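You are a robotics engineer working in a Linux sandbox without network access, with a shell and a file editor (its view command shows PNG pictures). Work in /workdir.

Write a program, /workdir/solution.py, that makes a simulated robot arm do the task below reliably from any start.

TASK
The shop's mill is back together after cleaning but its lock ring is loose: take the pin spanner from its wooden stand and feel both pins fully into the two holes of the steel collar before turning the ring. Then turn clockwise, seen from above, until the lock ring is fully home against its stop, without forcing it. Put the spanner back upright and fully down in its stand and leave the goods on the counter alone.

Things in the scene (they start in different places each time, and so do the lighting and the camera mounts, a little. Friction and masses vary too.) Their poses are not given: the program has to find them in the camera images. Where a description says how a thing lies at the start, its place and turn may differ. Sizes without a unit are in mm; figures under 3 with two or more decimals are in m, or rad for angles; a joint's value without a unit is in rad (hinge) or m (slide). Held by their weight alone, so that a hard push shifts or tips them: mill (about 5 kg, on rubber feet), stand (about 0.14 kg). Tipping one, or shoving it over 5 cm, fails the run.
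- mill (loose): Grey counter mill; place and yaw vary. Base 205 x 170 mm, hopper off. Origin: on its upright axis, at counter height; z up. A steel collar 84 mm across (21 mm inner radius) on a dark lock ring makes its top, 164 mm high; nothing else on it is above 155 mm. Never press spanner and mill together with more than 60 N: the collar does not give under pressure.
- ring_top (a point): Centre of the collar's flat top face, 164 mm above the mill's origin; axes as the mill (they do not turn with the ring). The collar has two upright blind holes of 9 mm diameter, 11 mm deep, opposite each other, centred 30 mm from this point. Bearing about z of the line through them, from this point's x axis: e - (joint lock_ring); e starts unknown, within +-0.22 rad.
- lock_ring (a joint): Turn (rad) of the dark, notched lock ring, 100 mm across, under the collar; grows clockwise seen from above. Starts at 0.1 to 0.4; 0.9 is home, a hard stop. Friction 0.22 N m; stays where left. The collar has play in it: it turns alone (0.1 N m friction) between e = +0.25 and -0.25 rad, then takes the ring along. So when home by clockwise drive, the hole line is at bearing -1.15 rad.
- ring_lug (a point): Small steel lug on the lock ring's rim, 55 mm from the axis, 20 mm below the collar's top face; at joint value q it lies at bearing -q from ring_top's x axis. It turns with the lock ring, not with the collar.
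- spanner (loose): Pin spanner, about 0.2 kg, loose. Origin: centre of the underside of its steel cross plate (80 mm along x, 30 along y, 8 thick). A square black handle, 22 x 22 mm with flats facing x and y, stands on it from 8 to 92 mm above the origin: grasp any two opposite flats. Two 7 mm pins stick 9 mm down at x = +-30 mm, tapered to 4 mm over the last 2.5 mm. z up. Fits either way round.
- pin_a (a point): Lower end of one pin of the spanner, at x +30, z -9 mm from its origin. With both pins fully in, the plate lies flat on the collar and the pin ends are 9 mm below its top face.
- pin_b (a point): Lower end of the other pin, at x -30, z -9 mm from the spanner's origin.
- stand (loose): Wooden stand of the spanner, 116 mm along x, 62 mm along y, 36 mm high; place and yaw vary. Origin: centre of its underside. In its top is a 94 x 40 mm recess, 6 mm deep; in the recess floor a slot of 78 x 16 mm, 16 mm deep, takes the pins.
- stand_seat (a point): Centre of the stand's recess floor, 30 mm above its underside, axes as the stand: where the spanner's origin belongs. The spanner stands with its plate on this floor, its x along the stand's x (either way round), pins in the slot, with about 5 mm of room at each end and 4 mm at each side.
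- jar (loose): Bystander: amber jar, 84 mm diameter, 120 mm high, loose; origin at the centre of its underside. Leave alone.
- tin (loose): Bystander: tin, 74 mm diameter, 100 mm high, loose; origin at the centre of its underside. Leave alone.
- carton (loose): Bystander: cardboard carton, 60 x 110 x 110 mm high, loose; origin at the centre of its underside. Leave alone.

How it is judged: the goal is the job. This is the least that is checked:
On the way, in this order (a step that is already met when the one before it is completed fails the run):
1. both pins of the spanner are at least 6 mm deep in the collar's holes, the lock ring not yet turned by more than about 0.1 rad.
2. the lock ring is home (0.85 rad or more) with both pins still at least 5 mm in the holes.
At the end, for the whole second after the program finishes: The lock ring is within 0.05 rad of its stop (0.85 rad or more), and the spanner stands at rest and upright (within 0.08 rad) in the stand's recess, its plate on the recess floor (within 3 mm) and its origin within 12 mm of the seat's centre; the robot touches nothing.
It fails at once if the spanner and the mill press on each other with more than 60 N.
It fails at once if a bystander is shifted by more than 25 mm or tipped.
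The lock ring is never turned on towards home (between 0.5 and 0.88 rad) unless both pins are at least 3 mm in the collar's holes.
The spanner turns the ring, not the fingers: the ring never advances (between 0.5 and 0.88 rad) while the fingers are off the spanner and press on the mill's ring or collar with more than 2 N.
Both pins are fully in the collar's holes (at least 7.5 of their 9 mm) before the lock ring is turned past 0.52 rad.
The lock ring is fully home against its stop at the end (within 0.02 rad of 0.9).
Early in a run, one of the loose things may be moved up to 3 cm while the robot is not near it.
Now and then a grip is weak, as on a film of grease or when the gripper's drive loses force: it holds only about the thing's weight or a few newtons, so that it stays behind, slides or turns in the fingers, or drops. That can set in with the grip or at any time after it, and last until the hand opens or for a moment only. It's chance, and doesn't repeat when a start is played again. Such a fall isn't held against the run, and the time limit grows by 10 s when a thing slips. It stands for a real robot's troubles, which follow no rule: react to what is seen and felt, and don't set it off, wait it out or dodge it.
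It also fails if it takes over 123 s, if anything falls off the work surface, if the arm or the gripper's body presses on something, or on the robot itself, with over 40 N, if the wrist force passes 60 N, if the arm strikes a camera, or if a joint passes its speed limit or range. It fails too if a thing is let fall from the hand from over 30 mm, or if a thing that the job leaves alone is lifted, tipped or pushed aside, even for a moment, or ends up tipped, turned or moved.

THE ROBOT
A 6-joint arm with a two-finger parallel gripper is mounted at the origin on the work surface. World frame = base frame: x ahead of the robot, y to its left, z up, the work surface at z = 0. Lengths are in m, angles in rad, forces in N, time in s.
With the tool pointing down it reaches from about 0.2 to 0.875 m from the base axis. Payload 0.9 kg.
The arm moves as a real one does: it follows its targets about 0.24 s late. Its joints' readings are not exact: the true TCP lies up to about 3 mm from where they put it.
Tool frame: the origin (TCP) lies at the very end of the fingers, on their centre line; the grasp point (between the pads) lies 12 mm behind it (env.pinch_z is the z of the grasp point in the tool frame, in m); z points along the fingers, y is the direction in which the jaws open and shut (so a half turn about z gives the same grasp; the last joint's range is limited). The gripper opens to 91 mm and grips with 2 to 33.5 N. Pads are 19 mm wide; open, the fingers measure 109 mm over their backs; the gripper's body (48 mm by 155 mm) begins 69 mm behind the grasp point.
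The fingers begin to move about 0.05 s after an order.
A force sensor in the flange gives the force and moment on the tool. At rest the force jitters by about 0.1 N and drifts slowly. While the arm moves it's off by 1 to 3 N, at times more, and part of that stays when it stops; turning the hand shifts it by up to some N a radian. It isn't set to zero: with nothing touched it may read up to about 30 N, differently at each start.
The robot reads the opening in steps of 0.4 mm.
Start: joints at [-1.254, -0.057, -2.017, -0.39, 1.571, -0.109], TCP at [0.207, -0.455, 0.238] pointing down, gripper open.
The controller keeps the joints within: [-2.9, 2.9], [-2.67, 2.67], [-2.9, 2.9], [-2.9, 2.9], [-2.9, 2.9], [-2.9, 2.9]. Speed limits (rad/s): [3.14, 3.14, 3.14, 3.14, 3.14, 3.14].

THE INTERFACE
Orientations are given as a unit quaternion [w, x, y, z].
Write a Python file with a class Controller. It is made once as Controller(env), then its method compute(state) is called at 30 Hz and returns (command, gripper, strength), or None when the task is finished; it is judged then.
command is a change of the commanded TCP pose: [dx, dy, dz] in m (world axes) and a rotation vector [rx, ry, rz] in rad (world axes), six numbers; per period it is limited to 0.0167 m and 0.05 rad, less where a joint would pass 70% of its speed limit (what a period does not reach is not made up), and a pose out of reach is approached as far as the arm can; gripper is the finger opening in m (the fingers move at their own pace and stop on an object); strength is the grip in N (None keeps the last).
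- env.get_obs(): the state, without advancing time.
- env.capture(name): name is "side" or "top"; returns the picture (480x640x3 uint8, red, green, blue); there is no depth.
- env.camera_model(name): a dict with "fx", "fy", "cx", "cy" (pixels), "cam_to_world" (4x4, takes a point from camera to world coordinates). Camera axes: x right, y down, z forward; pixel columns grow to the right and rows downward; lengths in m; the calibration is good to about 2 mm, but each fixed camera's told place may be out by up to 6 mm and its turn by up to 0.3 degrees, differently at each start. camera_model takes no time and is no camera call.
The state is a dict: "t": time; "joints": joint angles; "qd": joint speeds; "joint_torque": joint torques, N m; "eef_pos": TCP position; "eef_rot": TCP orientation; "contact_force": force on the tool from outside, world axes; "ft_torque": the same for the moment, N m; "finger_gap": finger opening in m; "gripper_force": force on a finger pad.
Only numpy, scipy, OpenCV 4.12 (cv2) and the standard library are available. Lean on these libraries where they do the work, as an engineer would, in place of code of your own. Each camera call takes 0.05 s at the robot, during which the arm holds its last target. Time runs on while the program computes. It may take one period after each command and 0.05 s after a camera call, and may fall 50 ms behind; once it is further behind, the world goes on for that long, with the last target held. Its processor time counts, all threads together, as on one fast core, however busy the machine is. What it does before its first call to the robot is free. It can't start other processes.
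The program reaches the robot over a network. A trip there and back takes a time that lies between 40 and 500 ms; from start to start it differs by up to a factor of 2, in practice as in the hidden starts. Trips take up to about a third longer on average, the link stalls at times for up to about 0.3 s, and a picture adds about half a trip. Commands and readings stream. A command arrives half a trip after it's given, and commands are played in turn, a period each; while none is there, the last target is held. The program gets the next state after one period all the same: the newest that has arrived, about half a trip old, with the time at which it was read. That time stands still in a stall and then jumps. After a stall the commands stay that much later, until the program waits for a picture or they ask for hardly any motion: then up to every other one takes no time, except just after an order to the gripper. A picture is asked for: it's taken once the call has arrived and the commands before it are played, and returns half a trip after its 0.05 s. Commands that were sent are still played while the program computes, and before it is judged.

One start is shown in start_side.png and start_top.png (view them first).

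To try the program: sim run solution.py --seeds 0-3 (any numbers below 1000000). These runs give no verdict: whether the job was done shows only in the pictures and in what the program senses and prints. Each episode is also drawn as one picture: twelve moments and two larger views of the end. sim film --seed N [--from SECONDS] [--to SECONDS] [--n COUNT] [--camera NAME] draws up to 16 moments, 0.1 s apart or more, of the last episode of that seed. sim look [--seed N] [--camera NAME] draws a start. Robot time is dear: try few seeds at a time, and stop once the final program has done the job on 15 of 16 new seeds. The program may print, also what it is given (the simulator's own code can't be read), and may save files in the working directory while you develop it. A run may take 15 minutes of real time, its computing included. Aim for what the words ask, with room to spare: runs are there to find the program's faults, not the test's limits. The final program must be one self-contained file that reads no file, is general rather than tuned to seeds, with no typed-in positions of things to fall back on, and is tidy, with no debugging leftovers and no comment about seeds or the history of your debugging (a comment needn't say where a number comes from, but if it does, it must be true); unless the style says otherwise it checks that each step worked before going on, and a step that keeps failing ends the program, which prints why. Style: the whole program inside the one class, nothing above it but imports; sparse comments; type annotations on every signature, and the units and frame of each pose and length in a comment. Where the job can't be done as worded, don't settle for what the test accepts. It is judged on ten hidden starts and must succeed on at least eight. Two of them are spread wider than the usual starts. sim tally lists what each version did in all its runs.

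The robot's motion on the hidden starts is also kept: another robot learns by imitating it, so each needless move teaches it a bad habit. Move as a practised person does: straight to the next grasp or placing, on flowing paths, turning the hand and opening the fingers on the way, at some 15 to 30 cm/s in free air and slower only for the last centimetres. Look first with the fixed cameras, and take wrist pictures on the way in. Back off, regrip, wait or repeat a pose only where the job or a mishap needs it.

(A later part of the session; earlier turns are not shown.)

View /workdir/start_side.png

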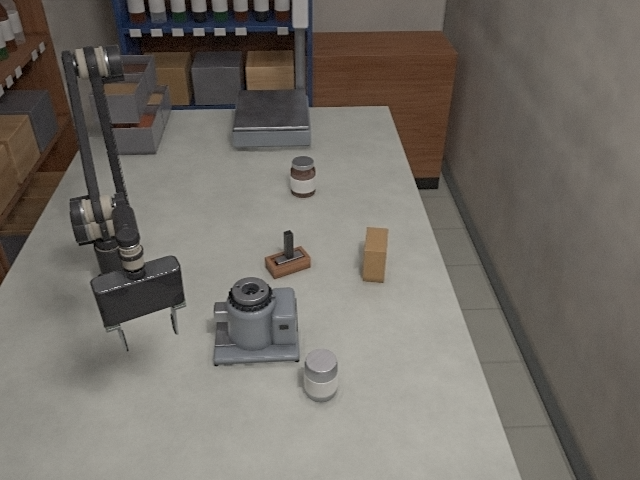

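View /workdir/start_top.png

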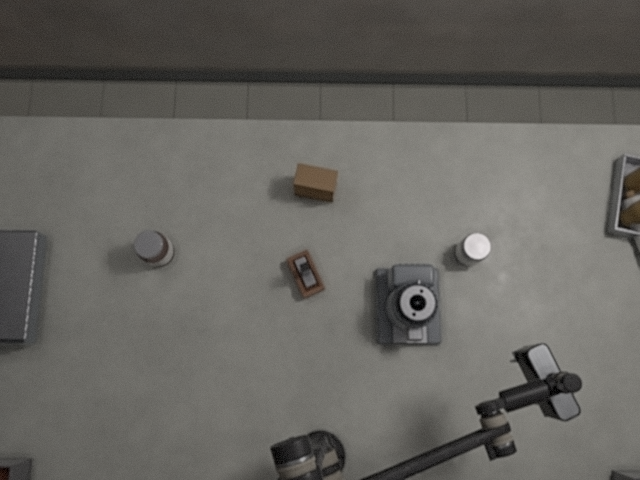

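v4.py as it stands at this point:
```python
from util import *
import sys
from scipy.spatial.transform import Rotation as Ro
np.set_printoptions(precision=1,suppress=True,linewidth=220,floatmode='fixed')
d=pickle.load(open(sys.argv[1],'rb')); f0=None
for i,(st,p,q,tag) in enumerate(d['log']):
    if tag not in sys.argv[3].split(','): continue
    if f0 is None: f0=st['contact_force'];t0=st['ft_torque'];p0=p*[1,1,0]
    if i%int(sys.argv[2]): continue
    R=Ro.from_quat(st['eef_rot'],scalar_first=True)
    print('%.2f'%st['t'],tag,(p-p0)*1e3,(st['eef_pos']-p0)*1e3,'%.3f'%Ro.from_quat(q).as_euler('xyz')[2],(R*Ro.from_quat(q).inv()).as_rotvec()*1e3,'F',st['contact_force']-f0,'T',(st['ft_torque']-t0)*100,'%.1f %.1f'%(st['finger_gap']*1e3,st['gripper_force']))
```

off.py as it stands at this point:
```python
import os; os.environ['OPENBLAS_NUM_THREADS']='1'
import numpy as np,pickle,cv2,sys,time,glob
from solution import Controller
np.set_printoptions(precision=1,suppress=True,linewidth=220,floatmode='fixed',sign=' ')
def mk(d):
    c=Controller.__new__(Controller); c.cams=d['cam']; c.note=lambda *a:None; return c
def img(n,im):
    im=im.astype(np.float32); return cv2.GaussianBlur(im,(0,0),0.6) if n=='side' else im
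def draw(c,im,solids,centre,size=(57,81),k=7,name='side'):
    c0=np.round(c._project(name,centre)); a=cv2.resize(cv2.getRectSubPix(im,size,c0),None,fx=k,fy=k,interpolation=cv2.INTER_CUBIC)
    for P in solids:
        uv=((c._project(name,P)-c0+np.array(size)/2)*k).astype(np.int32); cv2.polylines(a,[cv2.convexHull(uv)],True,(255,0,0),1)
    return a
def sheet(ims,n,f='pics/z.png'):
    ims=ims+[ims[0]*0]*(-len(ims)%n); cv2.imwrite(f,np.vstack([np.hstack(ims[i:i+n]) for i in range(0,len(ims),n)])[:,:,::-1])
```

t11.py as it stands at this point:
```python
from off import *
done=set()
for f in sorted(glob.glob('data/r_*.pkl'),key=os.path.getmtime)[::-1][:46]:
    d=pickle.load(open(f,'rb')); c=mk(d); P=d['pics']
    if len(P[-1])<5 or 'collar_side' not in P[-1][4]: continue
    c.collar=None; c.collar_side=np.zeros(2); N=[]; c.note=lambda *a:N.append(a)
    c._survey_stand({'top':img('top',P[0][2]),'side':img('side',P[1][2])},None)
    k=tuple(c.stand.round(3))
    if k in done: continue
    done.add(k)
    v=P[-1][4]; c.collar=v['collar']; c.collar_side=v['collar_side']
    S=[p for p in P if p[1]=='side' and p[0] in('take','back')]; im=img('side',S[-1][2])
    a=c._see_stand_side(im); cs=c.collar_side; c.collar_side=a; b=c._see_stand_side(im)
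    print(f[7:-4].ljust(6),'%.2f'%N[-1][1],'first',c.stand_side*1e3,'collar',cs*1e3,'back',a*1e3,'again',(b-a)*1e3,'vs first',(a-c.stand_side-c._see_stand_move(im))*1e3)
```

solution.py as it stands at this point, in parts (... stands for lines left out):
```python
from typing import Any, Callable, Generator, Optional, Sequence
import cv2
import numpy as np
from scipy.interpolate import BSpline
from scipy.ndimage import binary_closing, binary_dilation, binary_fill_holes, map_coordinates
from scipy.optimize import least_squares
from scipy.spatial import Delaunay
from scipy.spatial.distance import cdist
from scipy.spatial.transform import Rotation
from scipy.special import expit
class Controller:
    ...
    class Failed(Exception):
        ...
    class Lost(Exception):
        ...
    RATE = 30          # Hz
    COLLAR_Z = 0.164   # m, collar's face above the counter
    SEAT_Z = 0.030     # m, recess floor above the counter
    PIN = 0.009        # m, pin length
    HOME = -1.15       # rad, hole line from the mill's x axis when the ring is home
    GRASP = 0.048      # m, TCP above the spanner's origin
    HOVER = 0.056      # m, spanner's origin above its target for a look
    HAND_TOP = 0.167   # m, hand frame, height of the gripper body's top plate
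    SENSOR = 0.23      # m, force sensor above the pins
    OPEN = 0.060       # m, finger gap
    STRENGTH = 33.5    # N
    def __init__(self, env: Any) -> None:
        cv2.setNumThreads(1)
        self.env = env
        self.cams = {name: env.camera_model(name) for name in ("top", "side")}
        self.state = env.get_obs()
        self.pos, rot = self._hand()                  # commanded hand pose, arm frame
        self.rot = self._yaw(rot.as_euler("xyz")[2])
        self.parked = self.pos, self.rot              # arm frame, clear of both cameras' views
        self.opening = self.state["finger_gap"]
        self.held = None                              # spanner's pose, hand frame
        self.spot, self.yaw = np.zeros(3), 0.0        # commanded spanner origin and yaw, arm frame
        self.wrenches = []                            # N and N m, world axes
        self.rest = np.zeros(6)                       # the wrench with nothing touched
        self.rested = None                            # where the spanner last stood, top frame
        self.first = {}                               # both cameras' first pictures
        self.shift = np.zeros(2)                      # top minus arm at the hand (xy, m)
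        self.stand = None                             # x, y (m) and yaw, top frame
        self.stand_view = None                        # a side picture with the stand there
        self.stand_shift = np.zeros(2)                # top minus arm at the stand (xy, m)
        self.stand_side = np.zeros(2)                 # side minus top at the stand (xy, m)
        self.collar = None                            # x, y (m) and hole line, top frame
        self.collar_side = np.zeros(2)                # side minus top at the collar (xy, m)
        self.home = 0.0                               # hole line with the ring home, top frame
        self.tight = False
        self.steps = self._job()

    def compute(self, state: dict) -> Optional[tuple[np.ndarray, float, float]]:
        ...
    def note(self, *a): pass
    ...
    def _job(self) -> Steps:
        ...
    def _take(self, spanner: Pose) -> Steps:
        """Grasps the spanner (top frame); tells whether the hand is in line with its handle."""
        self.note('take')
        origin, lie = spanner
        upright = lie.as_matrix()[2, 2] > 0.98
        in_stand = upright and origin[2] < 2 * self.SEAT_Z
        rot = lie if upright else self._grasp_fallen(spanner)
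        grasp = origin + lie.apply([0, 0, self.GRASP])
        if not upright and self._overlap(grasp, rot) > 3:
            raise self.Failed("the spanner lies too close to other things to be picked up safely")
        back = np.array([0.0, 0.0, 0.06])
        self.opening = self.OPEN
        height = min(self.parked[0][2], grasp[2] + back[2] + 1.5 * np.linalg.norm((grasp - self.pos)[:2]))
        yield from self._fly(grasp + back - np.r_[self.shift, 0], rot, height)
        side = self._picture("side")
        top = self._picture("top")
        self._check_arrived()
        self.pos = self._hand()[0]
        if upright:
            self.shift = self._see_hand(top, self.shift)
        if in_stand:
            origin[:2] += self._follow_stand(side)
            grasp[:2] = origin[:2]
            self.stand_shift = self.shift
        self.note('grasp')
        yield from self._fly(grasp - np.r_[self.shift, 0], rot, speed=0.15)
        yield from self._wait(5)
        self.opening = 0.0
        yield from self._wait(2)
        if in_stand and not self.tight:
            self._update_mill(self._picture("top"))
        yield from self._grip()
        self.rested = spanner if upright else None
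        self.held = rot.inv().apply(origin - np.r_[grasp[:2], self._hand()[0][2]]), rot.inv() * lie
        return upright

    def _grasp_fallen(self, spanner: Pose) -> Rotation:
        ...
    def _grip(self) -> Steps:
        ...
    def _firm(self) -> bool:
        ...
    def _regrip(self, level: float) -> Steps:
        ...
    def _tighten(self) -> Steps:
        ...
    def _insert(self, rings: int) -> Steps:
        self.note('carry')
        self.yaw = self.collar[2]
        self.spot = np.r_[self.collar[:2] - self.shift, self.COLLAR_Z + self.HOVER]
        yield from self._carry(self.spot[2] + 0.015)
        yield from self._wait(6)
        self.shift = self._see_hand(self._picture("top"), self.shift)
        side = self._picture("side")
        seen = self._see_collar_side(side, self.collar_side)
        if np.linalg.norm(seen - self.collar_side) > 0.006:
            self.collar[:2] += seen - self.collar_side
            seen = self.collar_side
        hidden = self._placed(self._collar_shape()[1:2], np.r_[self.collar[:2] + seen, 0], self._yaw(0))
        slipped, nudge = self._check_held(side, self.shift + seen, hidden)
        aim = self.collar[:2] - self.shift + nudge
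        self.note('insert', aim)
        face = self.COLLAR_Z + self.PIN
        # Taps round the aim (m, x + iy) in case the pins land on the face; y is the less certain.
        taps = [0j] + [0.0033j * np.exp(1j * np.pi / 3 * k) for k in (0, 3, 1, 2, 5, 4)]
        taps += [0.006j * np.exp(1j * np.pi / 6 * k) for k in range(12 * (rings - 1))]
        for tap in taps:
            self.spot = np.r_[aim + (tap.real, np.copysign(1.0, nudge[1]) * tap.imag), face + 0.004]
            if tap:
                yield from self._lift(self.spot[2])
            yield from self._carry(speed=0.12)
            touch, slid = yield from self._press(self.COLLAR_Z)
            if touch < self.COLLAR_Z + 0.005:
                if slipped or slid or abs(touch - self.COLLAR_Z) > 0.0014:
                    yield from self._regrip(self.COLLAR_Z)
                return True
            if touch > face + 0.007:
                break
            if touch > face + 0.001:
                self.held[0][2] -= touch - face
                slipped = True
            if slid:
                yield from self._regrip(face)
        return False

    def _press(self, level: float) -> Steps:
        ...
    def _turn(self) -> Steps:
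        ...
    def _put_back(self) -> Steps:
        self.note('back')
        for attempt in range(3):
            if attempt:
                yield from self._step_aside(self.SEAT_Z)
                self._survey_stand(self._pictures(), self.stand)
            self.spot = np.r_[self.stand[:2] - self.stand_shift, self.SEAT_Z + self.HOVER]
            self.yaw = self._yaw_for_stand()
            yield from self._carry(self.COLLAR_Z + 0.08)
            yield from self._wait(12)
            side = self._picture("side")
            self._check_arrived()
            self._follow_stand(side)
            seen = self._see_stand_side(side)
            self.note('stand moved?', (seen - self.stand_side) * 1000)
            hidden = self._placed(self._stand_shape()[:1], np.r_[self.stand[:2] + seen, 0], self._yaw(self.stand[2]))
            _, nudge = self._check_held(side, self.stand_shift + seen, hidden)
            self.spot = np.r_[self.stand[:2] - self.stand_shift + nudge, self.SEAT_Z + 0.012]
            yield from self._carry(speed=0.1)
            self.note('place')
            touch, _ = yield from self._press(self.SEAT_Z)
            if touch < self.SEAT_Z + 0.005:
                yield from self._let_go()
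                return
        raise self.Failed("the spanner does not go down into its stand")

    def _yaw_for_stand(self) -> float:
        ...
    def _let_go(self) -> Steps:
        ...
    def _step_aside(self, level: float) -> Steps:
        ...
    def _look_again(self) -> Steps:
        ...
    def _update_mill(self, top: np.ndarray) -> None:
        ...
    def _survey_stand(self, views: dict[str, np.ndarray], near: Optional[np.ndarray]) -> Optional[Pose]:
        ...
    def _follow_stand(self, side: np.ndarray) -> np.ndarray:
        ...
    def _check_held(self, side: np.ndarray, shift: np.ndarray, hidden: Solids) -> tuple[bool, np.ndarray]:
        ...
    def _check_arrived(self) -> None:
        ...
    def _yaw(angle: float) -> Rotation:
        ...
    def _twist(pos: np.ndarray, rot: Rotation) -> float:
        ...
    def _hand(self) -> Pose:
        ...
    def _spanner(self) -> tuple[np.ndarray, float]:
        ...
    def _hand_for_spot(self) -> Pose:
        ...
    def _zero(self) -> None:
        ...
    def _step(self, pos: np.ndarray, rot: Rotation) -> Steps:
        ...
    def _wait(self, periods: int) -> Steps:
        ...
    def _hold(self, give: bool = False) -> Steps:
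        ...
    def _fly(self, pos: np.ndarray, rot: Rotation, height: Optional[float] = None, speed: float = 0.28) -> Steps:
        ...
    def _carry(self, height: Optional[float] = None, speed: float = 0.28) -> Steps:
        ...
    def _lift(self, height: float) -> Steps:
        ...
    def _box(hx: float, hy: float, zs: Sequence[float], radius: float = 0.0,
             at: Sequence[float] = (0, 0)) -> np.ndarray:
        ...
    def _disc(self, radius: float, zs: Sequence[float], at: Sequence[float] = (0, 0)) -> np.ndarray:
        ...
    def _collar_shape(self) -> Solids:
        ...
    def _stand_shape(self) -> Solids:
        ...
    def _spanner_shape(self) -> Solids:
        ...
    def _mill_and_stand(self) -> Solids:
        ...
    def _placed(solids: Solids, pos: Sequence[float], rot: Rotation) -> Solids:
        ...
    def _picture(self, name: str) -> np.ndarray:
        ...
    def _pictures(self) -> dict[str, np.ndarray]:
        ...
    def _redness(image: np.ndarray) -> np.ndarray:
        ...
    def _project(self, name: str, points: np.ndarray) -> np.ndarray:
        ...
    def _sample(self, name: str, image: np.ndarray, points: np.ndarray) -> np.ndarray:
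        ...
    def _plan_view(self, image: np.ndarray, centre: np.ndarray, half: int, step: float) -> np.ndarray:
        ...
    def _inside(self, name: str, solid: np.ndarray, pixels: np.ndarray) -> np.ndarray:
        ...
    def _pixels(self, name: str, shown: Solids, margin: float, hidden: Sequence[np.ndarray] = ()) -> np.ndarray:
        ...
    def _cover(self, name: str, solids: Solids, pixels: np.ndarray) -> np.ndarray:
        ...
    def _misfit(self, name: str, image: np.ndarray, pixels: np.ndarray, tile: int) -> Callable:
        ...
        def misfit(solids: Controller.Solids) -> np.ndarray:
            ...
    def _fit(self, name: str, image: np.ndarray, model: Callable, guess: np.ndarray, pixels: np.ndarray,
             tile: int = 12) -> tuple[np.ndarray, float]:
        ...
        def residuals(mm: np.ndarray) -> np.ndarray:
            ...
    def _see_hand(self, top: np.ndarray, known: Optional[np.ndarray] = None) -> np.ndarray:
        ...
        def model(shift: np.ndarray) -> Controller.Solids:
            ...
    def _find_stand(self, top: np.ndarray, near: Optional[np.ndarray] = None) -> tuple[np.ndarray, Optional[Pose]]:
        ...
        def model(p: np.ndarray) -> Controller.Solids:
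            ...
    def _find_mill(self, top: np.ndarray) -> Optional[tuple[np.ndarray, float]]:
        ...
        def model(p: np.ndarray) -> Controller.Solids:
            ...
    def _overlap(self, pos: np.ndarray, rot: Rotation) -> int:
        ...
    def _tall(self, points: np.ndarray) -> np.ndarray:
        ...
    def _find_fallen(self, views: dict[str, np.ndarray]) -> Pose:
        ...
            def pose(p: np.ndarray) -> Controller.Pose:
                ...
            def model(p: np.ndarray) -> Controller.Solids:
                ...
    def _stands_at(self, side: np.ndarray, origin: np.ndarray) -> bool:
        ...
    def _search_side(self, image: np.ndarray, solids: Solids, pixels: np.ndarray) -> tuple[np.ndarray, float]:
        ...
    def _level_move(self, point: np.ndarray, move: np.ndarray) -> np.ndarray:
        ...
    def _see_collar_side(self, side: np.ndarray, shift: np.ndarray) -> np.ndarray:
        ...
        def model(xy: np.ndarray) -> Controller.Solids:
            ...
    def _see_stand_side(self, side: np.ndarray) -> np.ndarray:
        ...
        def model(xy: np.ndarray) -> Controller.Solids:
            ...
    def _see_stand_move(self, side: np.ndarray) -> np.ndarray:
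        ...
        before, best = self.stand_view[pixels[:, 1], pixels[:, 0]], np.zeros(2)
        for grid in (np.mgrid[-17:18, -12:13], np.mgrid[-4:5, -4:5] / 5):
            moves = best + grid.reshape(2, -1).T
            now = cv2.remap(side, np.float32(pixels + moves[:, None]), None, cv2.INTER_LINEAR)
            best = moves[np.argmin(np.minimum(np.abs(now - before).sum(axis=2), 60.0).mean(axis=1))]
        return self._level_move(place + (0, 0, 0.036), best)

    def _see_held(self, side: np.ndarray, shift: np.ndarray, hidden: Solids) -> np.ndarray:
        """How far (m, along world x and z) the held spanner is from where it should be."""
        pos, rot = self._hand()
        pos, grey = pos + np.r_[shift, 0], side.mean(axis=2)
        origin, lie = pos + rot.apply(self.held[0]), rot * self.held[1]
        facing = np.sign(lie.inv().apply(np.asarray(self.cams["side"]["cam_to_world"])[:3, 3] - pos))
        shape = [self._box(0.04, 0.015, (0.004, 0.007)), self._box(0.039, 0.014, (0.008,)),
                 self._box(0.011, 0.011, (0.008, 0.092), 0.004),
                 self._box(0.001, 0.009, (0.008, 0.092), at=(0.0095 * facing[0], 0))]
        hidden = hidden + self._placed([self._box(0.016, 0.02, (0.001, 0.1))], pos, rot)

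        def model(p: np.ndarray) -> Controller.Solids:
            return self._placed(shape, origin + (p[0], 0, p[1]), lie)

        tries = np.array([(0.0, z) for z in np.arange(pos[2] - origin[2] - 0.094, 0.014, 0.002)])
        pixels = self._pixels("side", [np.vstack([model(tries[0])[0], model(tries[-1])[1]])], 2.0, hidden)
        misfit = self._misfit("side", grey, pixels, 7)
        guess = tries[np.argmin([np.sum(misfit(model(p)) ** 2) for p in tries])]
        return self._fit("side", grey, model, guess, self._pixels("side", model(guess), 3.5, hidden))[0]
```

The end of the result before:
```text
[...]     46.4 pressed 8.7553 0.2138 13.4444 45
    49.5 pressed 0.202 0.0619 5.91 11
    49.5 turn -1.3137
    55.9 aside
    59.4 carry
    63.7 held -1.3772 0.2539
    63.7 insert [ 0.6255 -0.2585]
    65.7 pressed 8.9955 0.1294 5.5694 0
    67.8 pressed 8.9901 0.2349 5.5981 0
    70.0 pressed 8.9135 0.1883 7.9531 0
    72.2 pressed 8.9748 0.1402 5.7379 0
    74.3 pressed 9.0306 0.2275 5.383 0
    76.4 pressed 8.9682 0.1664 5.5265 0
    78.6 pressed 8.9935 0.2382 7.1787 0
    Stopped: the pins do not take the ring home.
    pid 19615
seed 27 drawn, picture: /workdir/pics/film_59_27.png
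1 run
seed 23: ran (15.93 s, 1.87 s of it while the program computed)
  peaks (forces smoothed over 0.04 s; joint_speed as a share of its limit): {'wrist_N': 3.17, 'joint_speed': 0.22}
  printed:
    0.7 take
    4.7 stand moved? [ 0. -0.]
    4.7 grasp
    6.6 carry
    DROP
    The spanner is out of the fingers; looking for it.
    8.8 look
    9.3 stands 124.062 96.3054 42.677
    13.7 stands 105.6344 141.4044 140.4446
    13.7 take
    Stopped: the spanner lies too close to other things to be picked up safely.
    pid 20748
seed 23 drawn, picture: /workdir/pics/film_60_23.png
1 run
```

```bash
cd /workdir && python3 v4.py data/r_19615.pkl 9 insert,regrip,turn | cut -c1-150 | awk '$1<57'; sim film --seed 27 --from 13 --to 56 --n 16 --camera side
```

```bash
cd /workdir && cat > t13.py <<'E'
from off import *
d=pickle.load(open(f'data/r_{sys.argv[1]}.pkl','rb')); c=mk(d); P=d['pics']; ims=[]
for t,k,a in d['notes']:
    if k in('mill','hand'): print('%.1f'%t,k,[np.round(np.array(x)*(1e3 if np.ndim(x) else 1),2).tolist() for x in a])
v=P[-1][4]
for p in P:
    print(p[0],p[1],p[3]['t'])
    ims.append(draw(c,p[2],[],np.r_[v['collar'][:2],.18],(70,70),5,p[1]))
sheet(ims,5)
E
python3 t13.py 19615
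```

View /workdir/pics/z.png

```text
12.55 insert [ -0.2   1.3 262.5] [ -0.0  -0.1 268.3] -0.434 [ 0.0  0.0 -0.1] F [ 0.4 -0.2  0.1] T [ 0.3  0.2 -0.1] 21.8 33.5
12.81 insert [ -1.0   8.1 231.3] [ -0.0  -0.1 268.2] -0.434 [-0.0 -0.0 -0.1] F [-0.0  0.0 -0.1] T [ 0.2  0.3 -0.0] 21.8 33.5
13.08 insert [ -1.1   9.4 224.3] [  0.4   0.3 262.1] -0.434 [-1.8 -3.5 -1.2] F [ 0.4 -0.5  0.9] T [-1.4 -0.4  0.2] 21.8 33.5
13.45 insert [ -1.1   9.4 221.9] [ -0.8   8.9 229.9] -0.434 [1.8 0.6 0.5] F [-0.1  0.1  0.5] T [-0.6 -0.6 -0.1] 21.8 33.5
13.71 insert [ -1.1   9.4 219.5] [ -0.4  10.6 225.1] -0.434 [ 1.0 -1.0  1.6] F [0.2 0.3 0.4] T [-0.6 -0.7 -0.2] 21.8 33.5
14.05 insert [ -1.1   9.4 217.1] [ -0.8  10.0 222.1] -0.434 [ 1.5 -1.0  0.3] F [ 0.9 -0.4  0.1] T [-0.9 -2.6  0.6] 21.8 33.5
14.33 insert [ -1.1   9.5 215.0] [ -0.1   9.7 221.8] -0.434 [-1.1 -4.1  0.0] F [-0.3  0.7  4.5] T [ 9.6 19.3 -0.2] 21.8 33.5
14.66 insert [ -1.1   9.5 225.3] [  0.7   9.2 221.4] -0.434 [-2.7 -8.2 -0.2] F [-1.0  1.5  9.2] T [24.2 28.0  0.6] 21.8 33.5
14.93 insert [ -1.1  12.7 225.4] [  1.0   9.0 220.6] -0.434 [-3.4 -9.6 -0.2] F [-0.3  1.1  9.0] T [18.5 11.1  0.8] 21.8 33.5
15.25 insert [ -0.6  11.4 223.0] [ -2.0  10.1 220.6] -0.434 [ 2.4  4.9 -0.5] F [0.9 0.0 2.1] T [ -5.3 -11.1   0.3] 21.8 33.5
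15.55 insert [ -0.6  11.4 220.6] [ -2.6  10.8 222.2] -0.434 [ 2.2  4.8 -2.6] F [ 0.1 -0.3 -0.2] T [-0.9 -1.1 -0.2] 21.8 33.5
15.79 insert [ -0.6  11.4 218.2] [ -1.4  11.3 222.9] -0.434 [ 0.4  1.0 -1.2] F [ 0.2 -0.2 -0.1] T [-0.4 -0.3 -0.2] 21.8 33.5
16.15 insert [ -0.6  11.4 215.8] [  0.0  11.2 222.1] -0.434 [-1.4 -2.7 -0.2] F [ 0.1 -0.5 -0.0] T [-0.4 -0.1 -0.2] 21.8 33.5
16.43 insert [ -0.5  11.4 213.6] [  0.4  11.1 220.5] -0.434 [-2.4 -4.2 -0.0] F [-0.8  0.0  4.3] T [ 9.5 21.1 -0.3] 21.8 33.5
16.73 insert [  0.0  11.2 213.6] [  1.1  11.0 220.1] -0.434 [-7.8 -6.1  0.5] F [-1.8  0.7  9.4] T [15.5 34.8 -1.2] 21.8 33.5
17.05 insert [  0.7  10.9 213.6] [  1.7  10.7 218.9] -0.434 [-8.9 -7.7  0.7] F [-0.8  0.3  9.6] T [ 6.0 17.4 -0.7] 21.8 33.5
17.35 insert [  0.8  10.8 213.6] [  1.8  10.7 218.0] -0.434 [-8.5 -6.9  0.7] F [ 0.1 -0.2 10.0] T [ 1.3  4.8 -0.3] 21.8 33.5
17.60 insert [  0.8  10.8 213.6] [  2.1  10.5 217.6] -0.434 [-8.3 -6.4  0.7] F [-0.2  0.3  9.7] T [ 7.7 19.3 -1.0] 21.8 33.5
17.95 insert [  1.5  10.5 213.5] [  2.2  10.5 217.5] -0.434 [-8.2 -6.3  0.8] F [-1.0  0.3  9.6] T [ 8.5 22.4 -0.8] 21.8 33.5
18.25 insert [  1.9  10.4 213.5] [  2.4  10.4 217.3] -0.434 [-8.2 -6.1  0.8] F [-0.9  0.3  9.6] T [ 8.7 23.3 -0.7] 21.8 33.5
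18.55 insert [  2.2  10.2 213.0] [  2.7  10.3 217.0] -0.434 [-7.9 -5.6  0.8] F [-1.3  0.5  9.6] T [11.4 31.4 -1.0] 21.8 33.5
18.83 insert [  2.5  10.1 212.7] [  3.0  10.1 216.7] -0.434 [-7.7 -5.2  0.8] F [-1.0  0.5  9.1] T [ 9.5 25.8  0.0] 21.8 33.5
19.11 insert [  2.8  10.0 212.3] [  3.3  10.0 216.3] -0.434 [-7.5 -4.8  0.8] F [-1.0  0.5  9.4] T [ 8.6 24.4 -0.7] 21.8 33.5
19.44 insert [  3.1   9.8 212.0] [  3.6   9.9 216.0] -0.434 [-7.4 -4.6  0.8] F [-1.3  0.5  9.1] T [11.4 29.7 -0.3] 21.8 33.5
19.71 insert [  3.3   9.7 211.8] [  3.8   9.8 215.7] -0.434 [-7.3 -4.4  0.8] F [-1.5  1.1  9.5] T [12.7 32.0 -0.7] 21.8 33.5
20.05 regrip [  3.4   9.7 211.8] [  4.1   9.6 215.3] -0.434 [-7.4 -4.5  0.8] F [-1.3  0.9  9.2] T [12.0 30.9 -0.3] 21.8 33.5
20.34 regrip [  4.1   9.4 220.7] [  3.7  10.8 211.1] -0.434 [-0.5  0.5  0.3] F [ 0.5 -0.5  2.4] T [ 0.1 -0.0  0.4] 32.9 0.0
20.64 regrip [  4.1   9.4 221.0] [  3.0  11.1 210.6] -0.433 [3.9 3.5 0.0] F [ 0.5 -0.0  2.4] T [ 1.5 -0.3  0.4] 34.0 0.0
20.95 regrip [  4.1   9.4 221.0] [  4.0   9.5 219.0] -0.433 [ 1.0  1.0 -0.3] F [ 0.1 -0.1  1.9] T [ 0.6 -0.3  0.4] 34.0 0.0
21.23 regrip [  4.1   9.4 221.0] [  4.0   9.4 220.6] -0.433 [ 0.3  0.3 -0.2] F [ 0.1 -0.1  2.1] T [1.1 0.9 0.2] 34.0 0.0
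21.54 regrip [  4.1   9.4 222.5] [  4.0   9.2 220.9] -0.433 [-0.2  0.1  0.1] F [0.6 0.1 2.5] T [-0.3 -0.5 -0.1] 21.8 33.5
21.84 regrip [  2.1   8.1 224.9] [  4.0   9.2 220.9] -0.433 [-0.2  0.1  0.1] F [ 0.2 -0.0  2.3] T [-0.4 -2.1 -0.0] 21.8 33.5
22.15 regrip [ -1.1   6.1 223.8] [  3.3   9.6 221.3] -0.433 [ 1.6  3.6 -0.0] F [ 0.3  0.3 -0.0] T [-0.3 -1.5 -0.0] 21.8 33.5
22.43 regrip [ -1.1   6.1 221.4] [  1.4   7.1 225.7] -0.433 [-0.5 -1.2 -0.3] F [ 0.3 -0.0 -0.5] T [-0.9 -1.8  0.5] 21.8 33.5
22.73 regrip [ -1.1   6.1 219.0] [ -1.9   3.9 223.6] -0.433 [-4.1  1.9 -1.7] F [ 0.4 -0.2 -0.3] T [ 0.0 -2.5 -0.2] 21.8 33.5
23.01 regrip [ -1.1   6.1 216.6] [ -1.3   5.8 222.5] -0.433 [-0.0 -1.7 -0.6] F [ 0.4 -0.0 -0.6] T [-0.9 -1.9  0.5] 21.8 33.5
23.34 regrip [ -1.1   6.1 214.2] [ -0.6   6.0 220.9] -0.433 [-1.3 -3.2  0.2] F [-0.0  0.6  2.8] T [ 9.8 18.0 -0.8] 21.8 33.5
23.64 regrip [ -0.9   6.1 215.9] [  0.4   5.8 220.4] -0.433 [-5.5 -6.0  0.5] F [-0.2  0.4  7.6] T [ 6.8 12.7 -1.1] 21.8 33.5
23.89 regrip [ -1.2   6.4 224.9] [  0.7   5.6 218.7] -0.433 [-5.8 -7.0  0.4] F [0.7 0.2 7.8] T [ 0.8  0.1 -1.0] 21.8 33.5
24.22 regrip [ -3.7  10.7 224.3] [ -0.1   6.0 217.7] -0.433 [-2.1 -2.1  0.0] F [ 1.7 -0.1  5.5] T [-10.0 -19.9   0.3] 21.8 33.5
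24.54 regrip [ -3.2  10.1 221.9] [ -3.5   6.8 221.6] -0.433 [-0.7  5.5 -1.3] F [ 0.7 -0.0  0.4] T [-3.2 -3.6  0.0] 21.8 33.5
24.85 regrip [ -3.2  10.1 219.5] [ -2.8  12.3 223.7] -0.433 [ 3.1 -0.4  2.2] F [ 0.4 -0.3  0.2] T [-2.0 -1.5  0.4] 21.8 33.5
25.14 regrip [ -3.2  10.1 217.1] [ -3.3  10.4 223.2] -0.433 [-2.8 -0.7  1.0] F [0.5 0.3 0.3] T [ 0.8 -2.4  0.5] 21.8 33.5
25.44 regrip [ -3.2  10.1 214.7] [ -3.2  10.4 219.8] -0.433 [ 0.8 -1.0  0.1] F [ 0.5 -0.3  0.6] T [-0.4 -2.6  0.0] 21.8 33.5
25.70 regrip [ -3.2  10.1 212.3] [ -3.2  10.2 217.4] -0.433 [ 0.6 -0.5 -0.2] F [ 0.1 -0.3  0.8] T [0.6 1.0 0.2] 21.8 33.5
26.00 regrip [ -3.1  10.1 209.9] [ -3.1   9.7 216.1] -0.433 [-4.2 -0.2  0.4] F [-0.5 -0.4  1.4] T [ 7.0 16.7 -0.2] 21.8 33.5
26.30 regrip [ -3.1  10.1 208.9] [ -4.1   8.7 211.8] -0.433 [-0.7  2.0 -2.2] F [-0.4  0.4  0.2] T [ 5.1 12.2  0.7] 21.8 33.5
26.65 regrip [ -3.2  10.1 208.6] [ -3.6   9.3 209.6] -0.433 [-0.5  0.6 -1.4] F [-0.6  0.0  0.6] T [-2.2 20.2 -0.7] 21.8 33.5
26.95 regrip [ -3.4   9.7 206.2] [ -3.3   9.4 209.4] -0.433 [-1.3 -0.3 -1.1] F [-1.6 -0.5  1.6] T [-8.8 38.6 -1.7] 21.8 33.5
27.25 regrip [ -3.5   9.5 205.9] [ -3.0   9.3 209.3] -0.433 [-2.1 -2.2 -0.5] F [-3.6  0.1  5.0] T [ 0.1 68.4 -2.3] 21.8 33.5
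27.53 regrip [ -3.5   9.5 206.1] [ -2.5   9.2 208.3] -0.433 [-2.4 -4.0  0.0] F [-2.5 -0.3  7.7] T [-9.7 53.2 -2.0] 21.8 33.5
27.79 regrip [ -2.8   9.2 212.0] [ -2.8  12.5 203.8] -0.434 [ 8.1 -0.7  2.5] F [ 0.3 -0.3  2.1] T [0.2 0.4 0.2] 32.5 0.0
28.15 regrip [ -2.8   9.2 212.0] [ -4.1  11.5 203.4] -0.434 [4.3 6.6 2.4] F [ 0.4 -0.2  1.9] T [ 0.3 -0.2  0.2] 34.0 0.0
28.45 regrip [ -2.8   9.2 212.0] [ -3.1   9.4 210.3] -0.434 [1.3 1.5 0.3] F [ 0.2 -0.3  2.0] T [-0.0  0.6 -0.3] 34.0 0.0
28.75 regrip [ -2.8   9.2 212.0] [ -2.9   9.1 211.7] -0.434 [ 0.3  0.3 -0.2] F [-0.2  0.0  2.2] T [1.0 0.8 0.4] 26.0 0.0
29.03 turn [ -2.8   9.2 211.4] [ -2.9   9.2 211.7] -0.481 [ 0.1  0.3 46.8] F [ 0.3 -0.2  1.8] T [-0.3 -2.1  1.1] 21.8 33.5
29.32 turn [ -2.8   9.2 211.4] [ -2.9   9.2 211.7] -0.644 [  0.1   0.4 210.1] F [0.4 0.2 1.8] T [-1.0 -2.4  0.1] 21.8 33.5
29.64 turn [ -2.8   9.2 211.4] [ -3.0   8.9 211.7] -0.824 [ -0.9   0.8 324.1] F [ 0.3 -0.0  0.7] T [1.1 2.0 0.9] 21.8 33.5
29.94 turn [ -2.8   9.2 211.4] [ -3.3   8.1 211.7] -1.004 [  0.0   0.1 345.4] F [ 1.0 -0.1  0.5] T [0.1 1.9 0.8] 21.8 33.5
30.23 turn [ -2.8   9.2 211.4] [ -3.5   7.4 211.7] -1.184 [ -0.4   0.4 351.1] F [0.7 0.3 1.4] T [-0.6  4.0  0.3] 21.8 33.5
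30.55 turn [ -2.8   9.2 211.4] [ -3.6   7.3 211.7] -1.285 [ -1.0   0.7 262.0] F [ 0.6 -1.5  1.6] T [-1.2  6.2  0.0] 21.8 33.5
30.83 turn [ -2.8   9.2 211.4] [ -3.7   7.2 211.8] -1.318 [ -1.7   1.0 133.4] F [-0.1 -0.8  1.5] T [ 0.5 10.7  0.7] 21.8 33.5
31.12 turn [ -2.8   9.2 211.4] [ -3.6   7.2 211.8] -1.333 [-1.5  0.5 54.1] F [-0.9 -1.3  1.4] T [-0.9 10.5 -0.0] 21.8 33.5
31.44 turn [ -2.8   9.2 211.4] [ -3.1   8.0 211.8] -1.348 [-1.2 -0.3 29.7] F [ 0.2 -2.5  1.4] T [-10.6   5.3  -1.3] 21.8 33.5
31.73 turn [ -2.8   9.2 211.4] [ -2.7   9.0 211.8] -1.363 [-0.6 -0.7 29.3] F [-0.7 -2.4  1.7] T [-9.9  7.0 -0.2] 21.8 33.5
32.00 turn [ -2.8   9.2 211.4] [ -2.7   9.2 211.8] -1.378 [-0.4 -0.8 31.0] F [-1.2 -2.3  1.8] T [-7.3 11.6  0.2] 21.8 33.5
32.34 turn [ -2.8   9.2 211.4] [ -2.7   9.2 211.7] -1.393 [-0.2 -0.8 28.9] F [-1.1 -2.5  2.1] T [-3.0 13.2  0.2] 21.8 33.5
32.62 turn [ -2.8   9.2 211.4] [ -2.7   9.2 211.7] -1.408 [-0.1 -0.8 29.8] F [-0.7 -2.4  3.0] T [-2.0 14.3  0.5] 21.8 33.5
32.92 turn [ -2.8   9.2 211.4] [ -2.7   9.3 211.7] -1.423 [ 0.1 -0.9 29.8] F [-0.7 -2.3  3.0] T [-2.3 12.5  0.8] 21.8 33.5
33.25 turn [ -2.8   9.2 211.4] [ -2.6   9.4 211.7] -1.438 [ 0.5 -1.1 28.6] F [-0.9 -2.4  3.8] T [-2.0 11.6  0.3] 21.8 33.5
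33.53 turn [ -2.8   9.2 211.4] [ -2.6   9.4 211.7] -1.453 [ 0.7 -1.3 34.2] F [-1.0 -2.1  3.8] T [-1.1 12.8  0.8] 21.8 33.5
33.85 turn [ -2.8   9.2 211.4] [ -2.5   9.5 211.7] -1.468 [ 1.0 -1.5 34.7] F [-1.0 -2.0  4.6] T [-1.7 14.0  1.7] 21.8 33.5
34.15 turn [ -2.8   9.2 211.4] [ -2.5   9.5 211.7] -1.483 [ 0.4 -1.2 35.1] F [-1.1 -2.2  5.3] T [ 2.0 11.1  2.3] 21.8 33.5
34.45 turn [ -2.8   9.2 211.4] [ -2.5   9.5 211.6] -1.498 [-0.2 -0.9 35.3] F [-0.8 -2.0  5.4] T [ 3.3 12.8  2.1] 21.8 33.5
34.74 turn [ -2.8   9.2 211.4] [ -2.4   9.6 211.6] -1.513 [-0.3 -0.9 35.8] F [-0.8 -2.4  6.0] T [ 3.8 13.5  1.9] 21.8 33.5
35.04 turn [ -2.8   9.2 211.4] [ -2.4   9.6 211.6] -1.528 [-0.4 -0.8 35.9] F [-0.4 -2.0  6.1] T [ 5.2 13.9  2.2] 21.8 33.5
42.99 insert [ -1.9  -2.1 267.1] [ -1.9  -2.1 267.6] -0.436 [ 0.0 -0.0 -0.1] F [ 0.2 -0.0  0.2] T [-0.3 -1.9  0.5] 21.8 33.5
43.33 insert [ -3.5   0.2 238.4] [ -1.9  -2.1 267.6] -0.436 [ 0.0  0.0 -0.1] F [0.2 0.0 0.4] T [-1.2 -2.3 -0.3] 21.8 33.5
43.64 insert [ -4.3   1.3 224.2] [ -1.3  -2.3 262.7] -0.436 [-2.0 -3.9  0.1] F [ 1.4 -0.1  1.2] T [-1.7 -2.3  0.5] 21.8 33.5
43.93 insert [ -4.3   1.3 221.8] [ -3.9   0.4 233.5] -0.436 [ 0.6  1.2 -0.2] F [ 0.6 -0.5  0.3] T [-0.6 -2.3  0.6] 21.8 33.5
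44.18 insert [ -4.3   1.3 219.4] [ -4.2   1.3 225.1] -0.436 [-0.1 -0.2  0.2] F [ 0.3 -0.3 -0.6] T [-0.5 -3.3  0.1] 21.8 33.5
44.50 insert [ -4.3   1.3 217.0] [ -4.3   1.4 221.8] -0.436 [-0.2 -0.3  0.2] F [-0.1  0.2  0.6] T [-0.6 -2.8  0.1] 21.8 33.5
44.81 insert [ -4.3   1.3 214.6] [ -3.8   1.2 220.4] -0.436 [-1.2 -2.2  0.2] F [-0.5  0.0  2.7] T [ 5.4 13.9 -0.3] 21.8 33.5
45.12 insert [ -4.0   1.2 214.0] [ -3.1   0.9 220.1] -0.436 [-3.5 -5.5  0.4] F [-1.9  0.4  8.4] T [22.6 46.1 -0.0] 21.8 33.5
45.42 insert [ -3.5   1.0 214.0] [ -2.3   0.5 220.2] -0.436 [-5.6 -9.5  0.4] F [-2.3  1.0 11.0] T [31.1 62.4  0.2] 21.8 33.5
45.72 insert [ -2.9   0.7 214.0] [ -2.0   0.3 220.2] -0.436 [ -6.1 -10.5   0.3] F [-2.5  1.0 12.8] T [34.5 71.7 -0.3] 21.8 33.5
46.02 insert [ -2.5   0.5 214.0] [ -1.6   0.2 220.2] -0.436 [ -6.3 -10.8   0.3] F [-2.8  0.9 13.0] T [35.9 73.1  0.1] 21.8 33.5
46.32 insert [ -2.0   0.3 214.0] [ -0.9  -0.2 220.2] -0.436 [ -6.5 -11.2   0.2] F [-2.6  1.2 13.4] T [37.1 73.6 -0.3] 21.8 33.5
46.62 insert [ -1.8   0.2 220.4] [ -0.4  -0.4 220.2] -0.436 [ -6.7 -11.5   0.2] F [-2.7  1.5 13.5] T [37.1 73.1 -0.5] 21.8 33.5
46.92 insert [ -2.8   1.9 224.7] [  0.0  -0.7 220.3] -0.436 [ -6.6 -11.3   0.2] F [-2.5  1.2 13.0] T [35.1 70.4 -0.5] 21.8 33.5
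47.22 insert [ -4.1   4.3 223.6] [ -1.6  -0.0 220.5] -0.436 [ 0.1 -0.5 -0.3] F [ 1.2 -0.3  4.8] T [ -5.3 -17.6  -0.1] 21.8 33.5
47.53 insert [ -4.1   4.3 221.2] [ -4.9   1.3 221.4] -0.436 [ 1.4  5.9 -2.8] F [ 0.7 -0.1 -0.5] T [-1.9 -3.2  0.2] 21.8 33.5
47.82 insert [ -4.1   4.3 218.8] [ -4.1   4.5 222.3] -0.436 [ 2.8  0.5 -0.6] F [ 0.2 -0.2 -0.2] T [-2.1 -1.4  0.5] 21.8 33.5
48.12 insert [ -4.1   4.3 216.4] [ -3.6   5.7 221.5] -0.436 [-0.0 -0.9  1.2] F [ 0.5 -0.0  0.1] T [-1.2 -2.5  0.2] 21.8 33.5
48.42 insert [ -4.1   4.3 214.0] [ -3.8   5.0 219.5] -0.436 [ 0.1 -1.7  0.3] F [0.4 0.5 0.3] T [1.8 0.0 0.3] 21.8 33.5
48.73 insert [ -4.2   4.5 211.6] [ -4.3   4.7 215.7] -0.436 [1.1 0.7 0.0] F [-1.0  0.7  0.5] T [15.3 29.5  0.7] 21.8 33.5
49.03 insert [ -4.4   4.6 209.2] [ -4.3   4.4 213.4] -0.436 [ 0.4  0.7 -0.2] F [-1.8  1.1  0.8] T [22.7 46.0 -0.1] 21.8 33.5
49.30 insert [ -4.6   4.6 208.7] [ -4.3   4.3 211.9] -0.436 [-0.4  0.0 -0.1] F [-2.7  1.9  2.8] T [35.4 70.4  0.0] 21.8 33.5
49.62 turn [ -4.8   4.6 211.5] [ -4.0   4.1 211.8] -0.452 [-2.1 -3.1 16.6] F [-7.2  3.8  8.0] T [ 78.2 156.2  -0.5] 21.8 33.5
49.93 turn [ -5.0   4.7 211.5] [ -3.9   4.1 211.8] -0.586 [ -2.8  -3.7 149.8] F [-7.9  4.1  8.9] T [ 85.1 170.0  -0.1] 21.8 33.5
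50.23 turn [ -5.0   4.8 211.5] [ -4.2   4.7 211.7] -0.766 [ -0.6  -2.9 292.1] F [-3.9  3.7  5.9] T [64.2 94.4  7.7] 21.8 33.5
50.53 turn [ -5.0   4.9 211.5] [ -4.3   4.6 211.7] -0.946 [ -1.0  -2.5 328.3] F [-4.2  1.9  5.4] T [41.0 80.4  8.7] 21.8 33.5
50.77 turn [ -4.9   4.9 211.5] [ -4.3   4.6 211.7] -1.126 [ -0.9  -2.6 366.5] F [-3.0  1.4  4.6] T [42.0 69.1  9.5] 21.8 33.5
51.09 turn [ -4.7   4.9 211.5] [ -4.2   4.5 211.7] -1.268 [ -1.2  -2.8 338.7] F [ 0.1 -1.6  3.4] T [0.3 6.4 0.5] 21.8 33.5
51.44 turn [ -4.8   4.6 211.5] [ -4.6   3.7 211.7] -1.319 [ -4.1  -0.7 216.9] F [-1.9 -0.5  5.0] T [19.1 47.6  9.8] 21.8 33.5
51.72 turn [ -5.3   4.0 211.5] [ -5.0   3.3 211.7] -1.336 [ -6.3   0.9 102.3] F [-4.1  0.0  5.9] T [ 44.8 105.1  20.9] 21.8 33.5
51.97 turn [ -5.6   3.8 211.5] [ -5.0   3.5 211.7] -1.351 [-5.3  0.7 54.1] F [-4.4 -0.3  6.8] T [ 28.8 101.6  20.2] 21.8 33.5
52.33 turn [ -5.7   3.7 211.5] [ -5.1   3.5 211.7] -1.366 [-1.4 -0.3 33.2] F [-3.2 -0.6  6.4] T [22.9 89.0 20.4] 21.8 33.5
52.61 turn [ -5.8   3.7 211.5] [ -5.3   3.6 211.7] -1.381 [-0.6 -0.3 33.6] F [-3.9 -0.5  5.0] T [22.4 92.9 21.0] 21.8 33.5
52.89 turn [ -6.0   3.7 211.5] [ -5.5   3.6 211.7] -1.396 [-0.3 -0.2 34.3] F [-3.8 -0.5  5.7] T [20.9 91.3 20.9] 21.8 33.5
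53.20 turn [ -6.2   3.9 211.5] [ -5.6   4.1 211.7] -1.411 [ 0.2 -0.3 34.1] F [-3.7 -1.0  6.1] T [23.8 91.9 14.1] 21.8 33.5
53.52 turn [ -6.2   4.0 211.5] [ -5.0   5.1 211.7] -1.426 [ 4.4 -3.6 32.7] F [ 0.3 -0.9  3.7] T [18.2 -3.6  0.7] 21.8 33.5
53.80 turn [ -5.6   4.7 211.5] [ -5.3   4.8 211.7] -1.441 [ 2.6 -2.6 34.4] F [0.2 0.5 4.4] T [ 46.4 -10.1   1.3] 21.8 33.5
54.13 turn [ -5.5   4.9 211.5] [ -5.8   4.6 211.7] -1.456 [ 1.0 -1.4 32.8] F [0.5 1.2 5.0] T [64.0 -5.8  3.3] 21.8 33.5
54.43 turn [ -5.7   5.0 211.5] [ -5.9   4.5 211.6] -1.471 [ 0.1 -0.5 31.9] F [-0.1  1.5  6.1] T [69.3  4.2  4.0] 21.8 33.5
54.73 turn [ -5.8   5.1 211.5] [ -6.0   4.5 211.6] -1.486 [-0.6 -0.0 32.0] F [-0.4  1.2  7.0] T [62.0  9.9  3.0] 21.8 33.5
55.03 turn [ -6.0   5.0 211.5] [ -6.0   4.5 211.6] -1.501 [-0.8  0.1 31.6] F [-0.9  0.3  6.6] T [49.9 11.3  2.9] 21.8 33.5
55.30 turn [ -6.0   5.0 211.5] [ -6.0   4.5 211.6] -1.516 [-1.0  0.1 33.3] F [-0.9 -0.2  6.7] T [41.9 10.7  3.2] 21.8 33.5
55.64 turn [ -6.0   4.9 211.5] [ -6.0   4.5 211.7] -1.531 [-1.1  0.2 31.4] F [-0.4 -0.5  6.4] T [34.1  9.6  3.0] 21.8 33.5
55.92 turn [ -6.1   4.8 211.5] [ -6.0   4.5 211.7] -1.546 [-0.9  0.1 32.7] F [-0.8 -1.3  6.6] T [23.8 11.6  3.1] 21.8 33.5
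picture: /workdir/pics/part_1_27.png
```

```text
0.8 hand [[4.67, -4.63], 0.87]
6.0 hand [[3.1, -3.48], 0.91]
7.5 mill [[616.37, -235.41, -13.29], 0.84, 0.96, 0.4099999964237213]
7.5 mill [[628.41, -260.55, -13.03], 0.84, 0.95, 0.3799999952316284]
11.8 hand [[4.79, -1.61], 0.95]
38.9 mill [[628.42, -260.58, -13.07], 0.84, 0.95, 0.3799999952316284]
42.3 hand [[4.42, -3.39], 0.95]
59.4 mill [[628.34, -260.81, -29.23], 0.84, 0.95, 0.3799999952316284]
63.2 hand [[5.1, -2.61], 0.95]
start top 0.2917
start side 0.8167
take side 5.4167
take top 5.9917
grasp top 7.4667
carry top 11.8
carry side 12.2833
aside top 38.9
carry top 42.2667
carry side 42.7583
aside top 59.375
carry top 63.2083
carry side 63.7083
```

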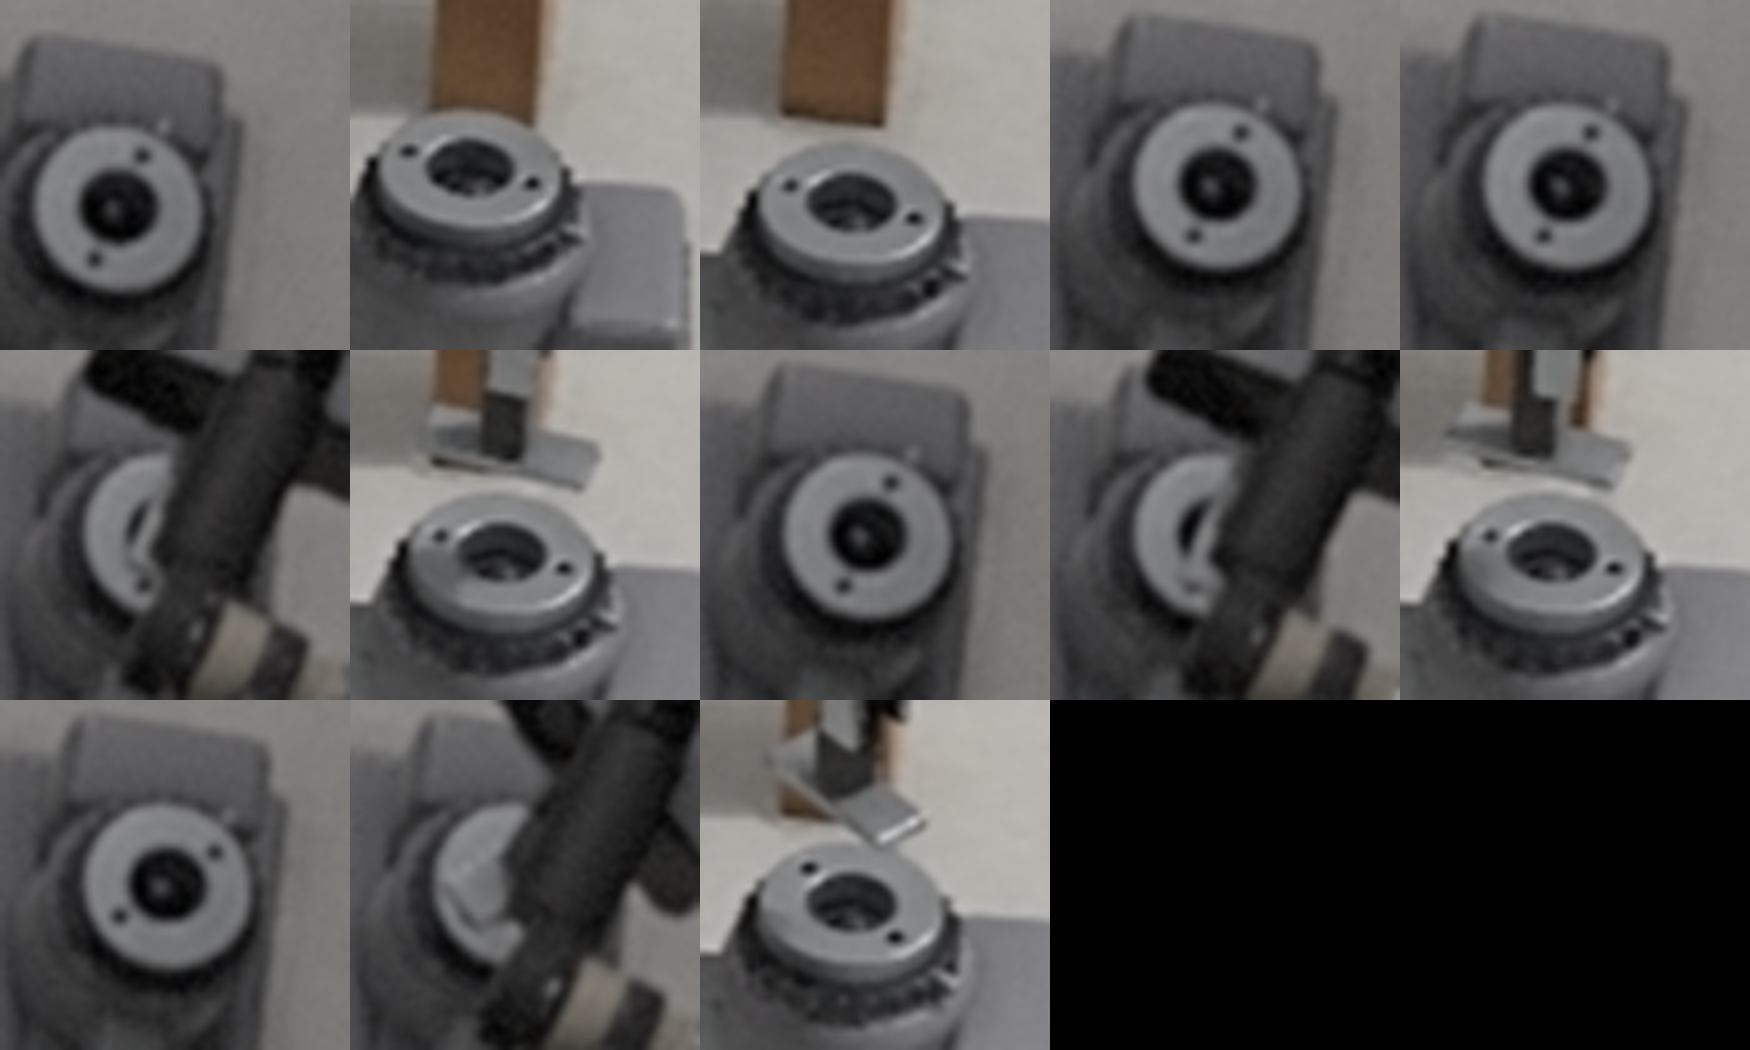

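```bash
cd /workdir && cp solution.py old3.py && python3 - <<'E'
s=open('solution.py').read()
def rep(a,b):
    global s
    assert s.count(a)==1,(a,s.count(a)); s=s.replace(a,b)
rep('''    def _see_held(self, side: np.ndarray, shift: np.ndarray, hidden: Solids) -> np.ndarray:
        """How far (m, along world x and z) the held spanner is from where it should be."""''','''    def _see_held(self, side: np.ndarray, shift: np.ndarray, hidden: Solids) -> np.ndarray:
        """How far the held spanner is from where it should be: along world x and z (m), and about the jaws."""''')
rep('''            return self._placed(shape, origin + (p[0], 0, p[1]), lie)
''','''            tilt = Rotation.from_rotvec(rot.apply([0, p[2] / 0.04, 0]))
            return self._placed(shape, origin + (p[0], 0, p[1]), tilt * lie)
''')
rep("[(0.0, z) for z in","[(0.0, z, 0.0) for z in")
rep('''self._pixels("side", model(guess), 3.5, hidden))[0]''','''self._pixels("side", model(guess), 3.5, hidden))[0] / (1, 1, 0.04)''')
open('solution.py','w').write(s)
E
cat > t14.py <<'E'
from off import *
import old3
from scipy.spatial.transform import Rotation as R
rows=[];ims=[]
for f in sorted(glob.glob('data/r_*.pkl'),key=os.path.getmtime)[::-1][:40]:
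    d=pickle.load(open(f,'rb')); c=mk(d); P=d['pics']
    if len(P[-1])<5 or 'collar_side' not in P[-1][4] or any(n[1] in('true','look') for n in d['notes']): continue
    for i,p in enumerate(P):
        if p[1]!='side' or p[0] not in('carry','back'): continue
        v=p[4]
        for k in('collar','stand','stand_side','collar_side'): setattr(c,k,v[k])
        c.state=p[3]; c.held=(np.r_[0,0,-.048],R.identity()); im=img('side',p[2])
        if p[0]=='carry':
            seen=c._see_collar_side(im,c.collar_side); sh=v['shift']+seen; hid=c._placed(c._collar_shape()[1:2],np.r_[c.collar[:2]+seen,0],c._yaw(0))
        else:
            seen=c._see_stand_side(im); sh=v['stand_shift']+seen; hid=c._placed(c._stand_shape()[:1],np.r_[c.stand[:2]+seen,0],c._yaw(c.stand[2]))
        t0=time.time(); a=c._see_held(im,sh,hid)*1e3; t1=time.time(); b=old3.Controller._see_held(c,im,sh,hid)*1e3
        print(f[7:-4].ljust(6),p[0].ljust(5),a,b,'%.2f %.2f'%(t1-t0,time.time()-t1)); rows.append(np.r_[a,b])
        if abs(a[2])>45: ims.append(draw(c,p[2],[],p[3]['eef_pos']+np.r_[sh,-.04],(56,56),6)); print('   ^')
sheet(ims,5)
E
python3 t14.py
```

```text
19615  carry [  0.7  -4.7 -74.0] [-0.9 -3.1] 0.05 0.04
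   ^
19615  carry [  5.6  -3.4 -80.7] [ 3.3 -2.7] 0.08 0.05
   ^
19615  carry [ -3.5   3.9 101.3] [-1.4  0.6] 0.07 0.04
   ^
18420  carry [ 0.7  0.3  5.8] [ 0.8  0.3] 0.04 0.03
18420  back  [-0.9  2.5 -2.8] [-0.9  2.6] 0.05 0.04
14130  carry [-0.1 -2.2 -3.0] [-0.2 -2.2] 0.06 0.06
14130  back  [  2.0   2.8 -17.6] [ 1.7  2.9] 0.06 0.06
14133  carry [-0.9 -4.8 10.0] [-0.7 -4.9] 0.06 0.06
14133  back  [ -2.0   0.6 -27.0] [-2.5  0.7] 0.04 0.04
14136  carry [-2.3  0.5 14.1] [-1.9  0.5] 0.05 0.05
14136  back  [-1.7 -1.8  3.5] [-1.6 -1.8] 0.06 0.04
14134  carry [-2.3 -0.5 -3.7] [-2.3 -0.4] 0.05 0.05
14134  back  [-0.7 -1.8 22.2] [-0.3 -1.9] 0.04 0.03
27575  carry [ 1.4 -1.6 -6.7] [ 1.3 -1.6] 0.06 0.05
27575  back  [ -2.3   0.4 -30.8] [-2.9  0.6] 0.06 0.05
27572  carry [  1.2   0.9 -49.7] [ 1.3  0.6] 0.07 0.05
   ^
27572  back  [  4.0  -0.3 -12.1] [ 3.8 -0.3] 0.06 0.06
26473  carry [  1.7   0.6 -26.6] [ 1.2  0.7] 0.07 0.06
26473  back  [  2.4  -0.8 -13.0] [ 2.1 -0.6] 0.07 0.06
26477  carry [-0.7  0.1 34.8] [ 0.1 -1.0] 0.07 0.04
26477  back  [  1.9  -1.9 -16.7] [ 1.6 -1.9] 0.04 0.05
26474  carry [ 0.6  1.4 -5.7] [ 0.4  1.5] 0.05 0.04
26474  back  [  0.6  -0.6 -13.2] [ 0.4 -0.5] 0.04 0.04
26475  carry [  1.2   0.0 -28.0] [ 0.9  0.2] 0.05 0.04
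26475  back  [  3.1   1.8 -20.0] [ 2.7  2.0] 0.04 0.04
22019  carry [-0.2 -2.1 -9.8] [-0.3 -2.2] 0.06 0.05
22019  back  [  1.5  -5.1 -33.7] [ 0.7 -5.7] 0.06 0.04
22016  carry [ 0.9 -0.9 -6.8] [ 0.9 -0.9] 0.04 0.04
22016  back  [  0.4   2.1  20.0] [ 0.6  2.1] 0.04 0.04
20919  carry [ 0.4  1.9 -3.7] [ 0.4  1.9] 0.04 0.05
20919  back  [ -0.0   3.1 -16.3] [-0.3  3.2] 0.06 0.04
20917  carry [  1.3   0.4 -29.6] [ 0.8  0.7] 0.05 0.04
20917  back  [  1.8   0.4 -15.4] [ 1.5  0.6] 0.06 0.05
20922  carry [  0.2   1.6  61.8] [ 1.5  1.8] 0.05 0.06
   ^
20922  back  [ 1.2  1.1 -9.2] [ 1.1  1.0] 0.06 0.04
20923  carry [ -0.2  -1.7 -14.0] [-0.5 -1.6] 0.06 0.06
20923  back  [ 0.9  2.8  2.2] [ 1.0  2.8] 0.06 0.04
```

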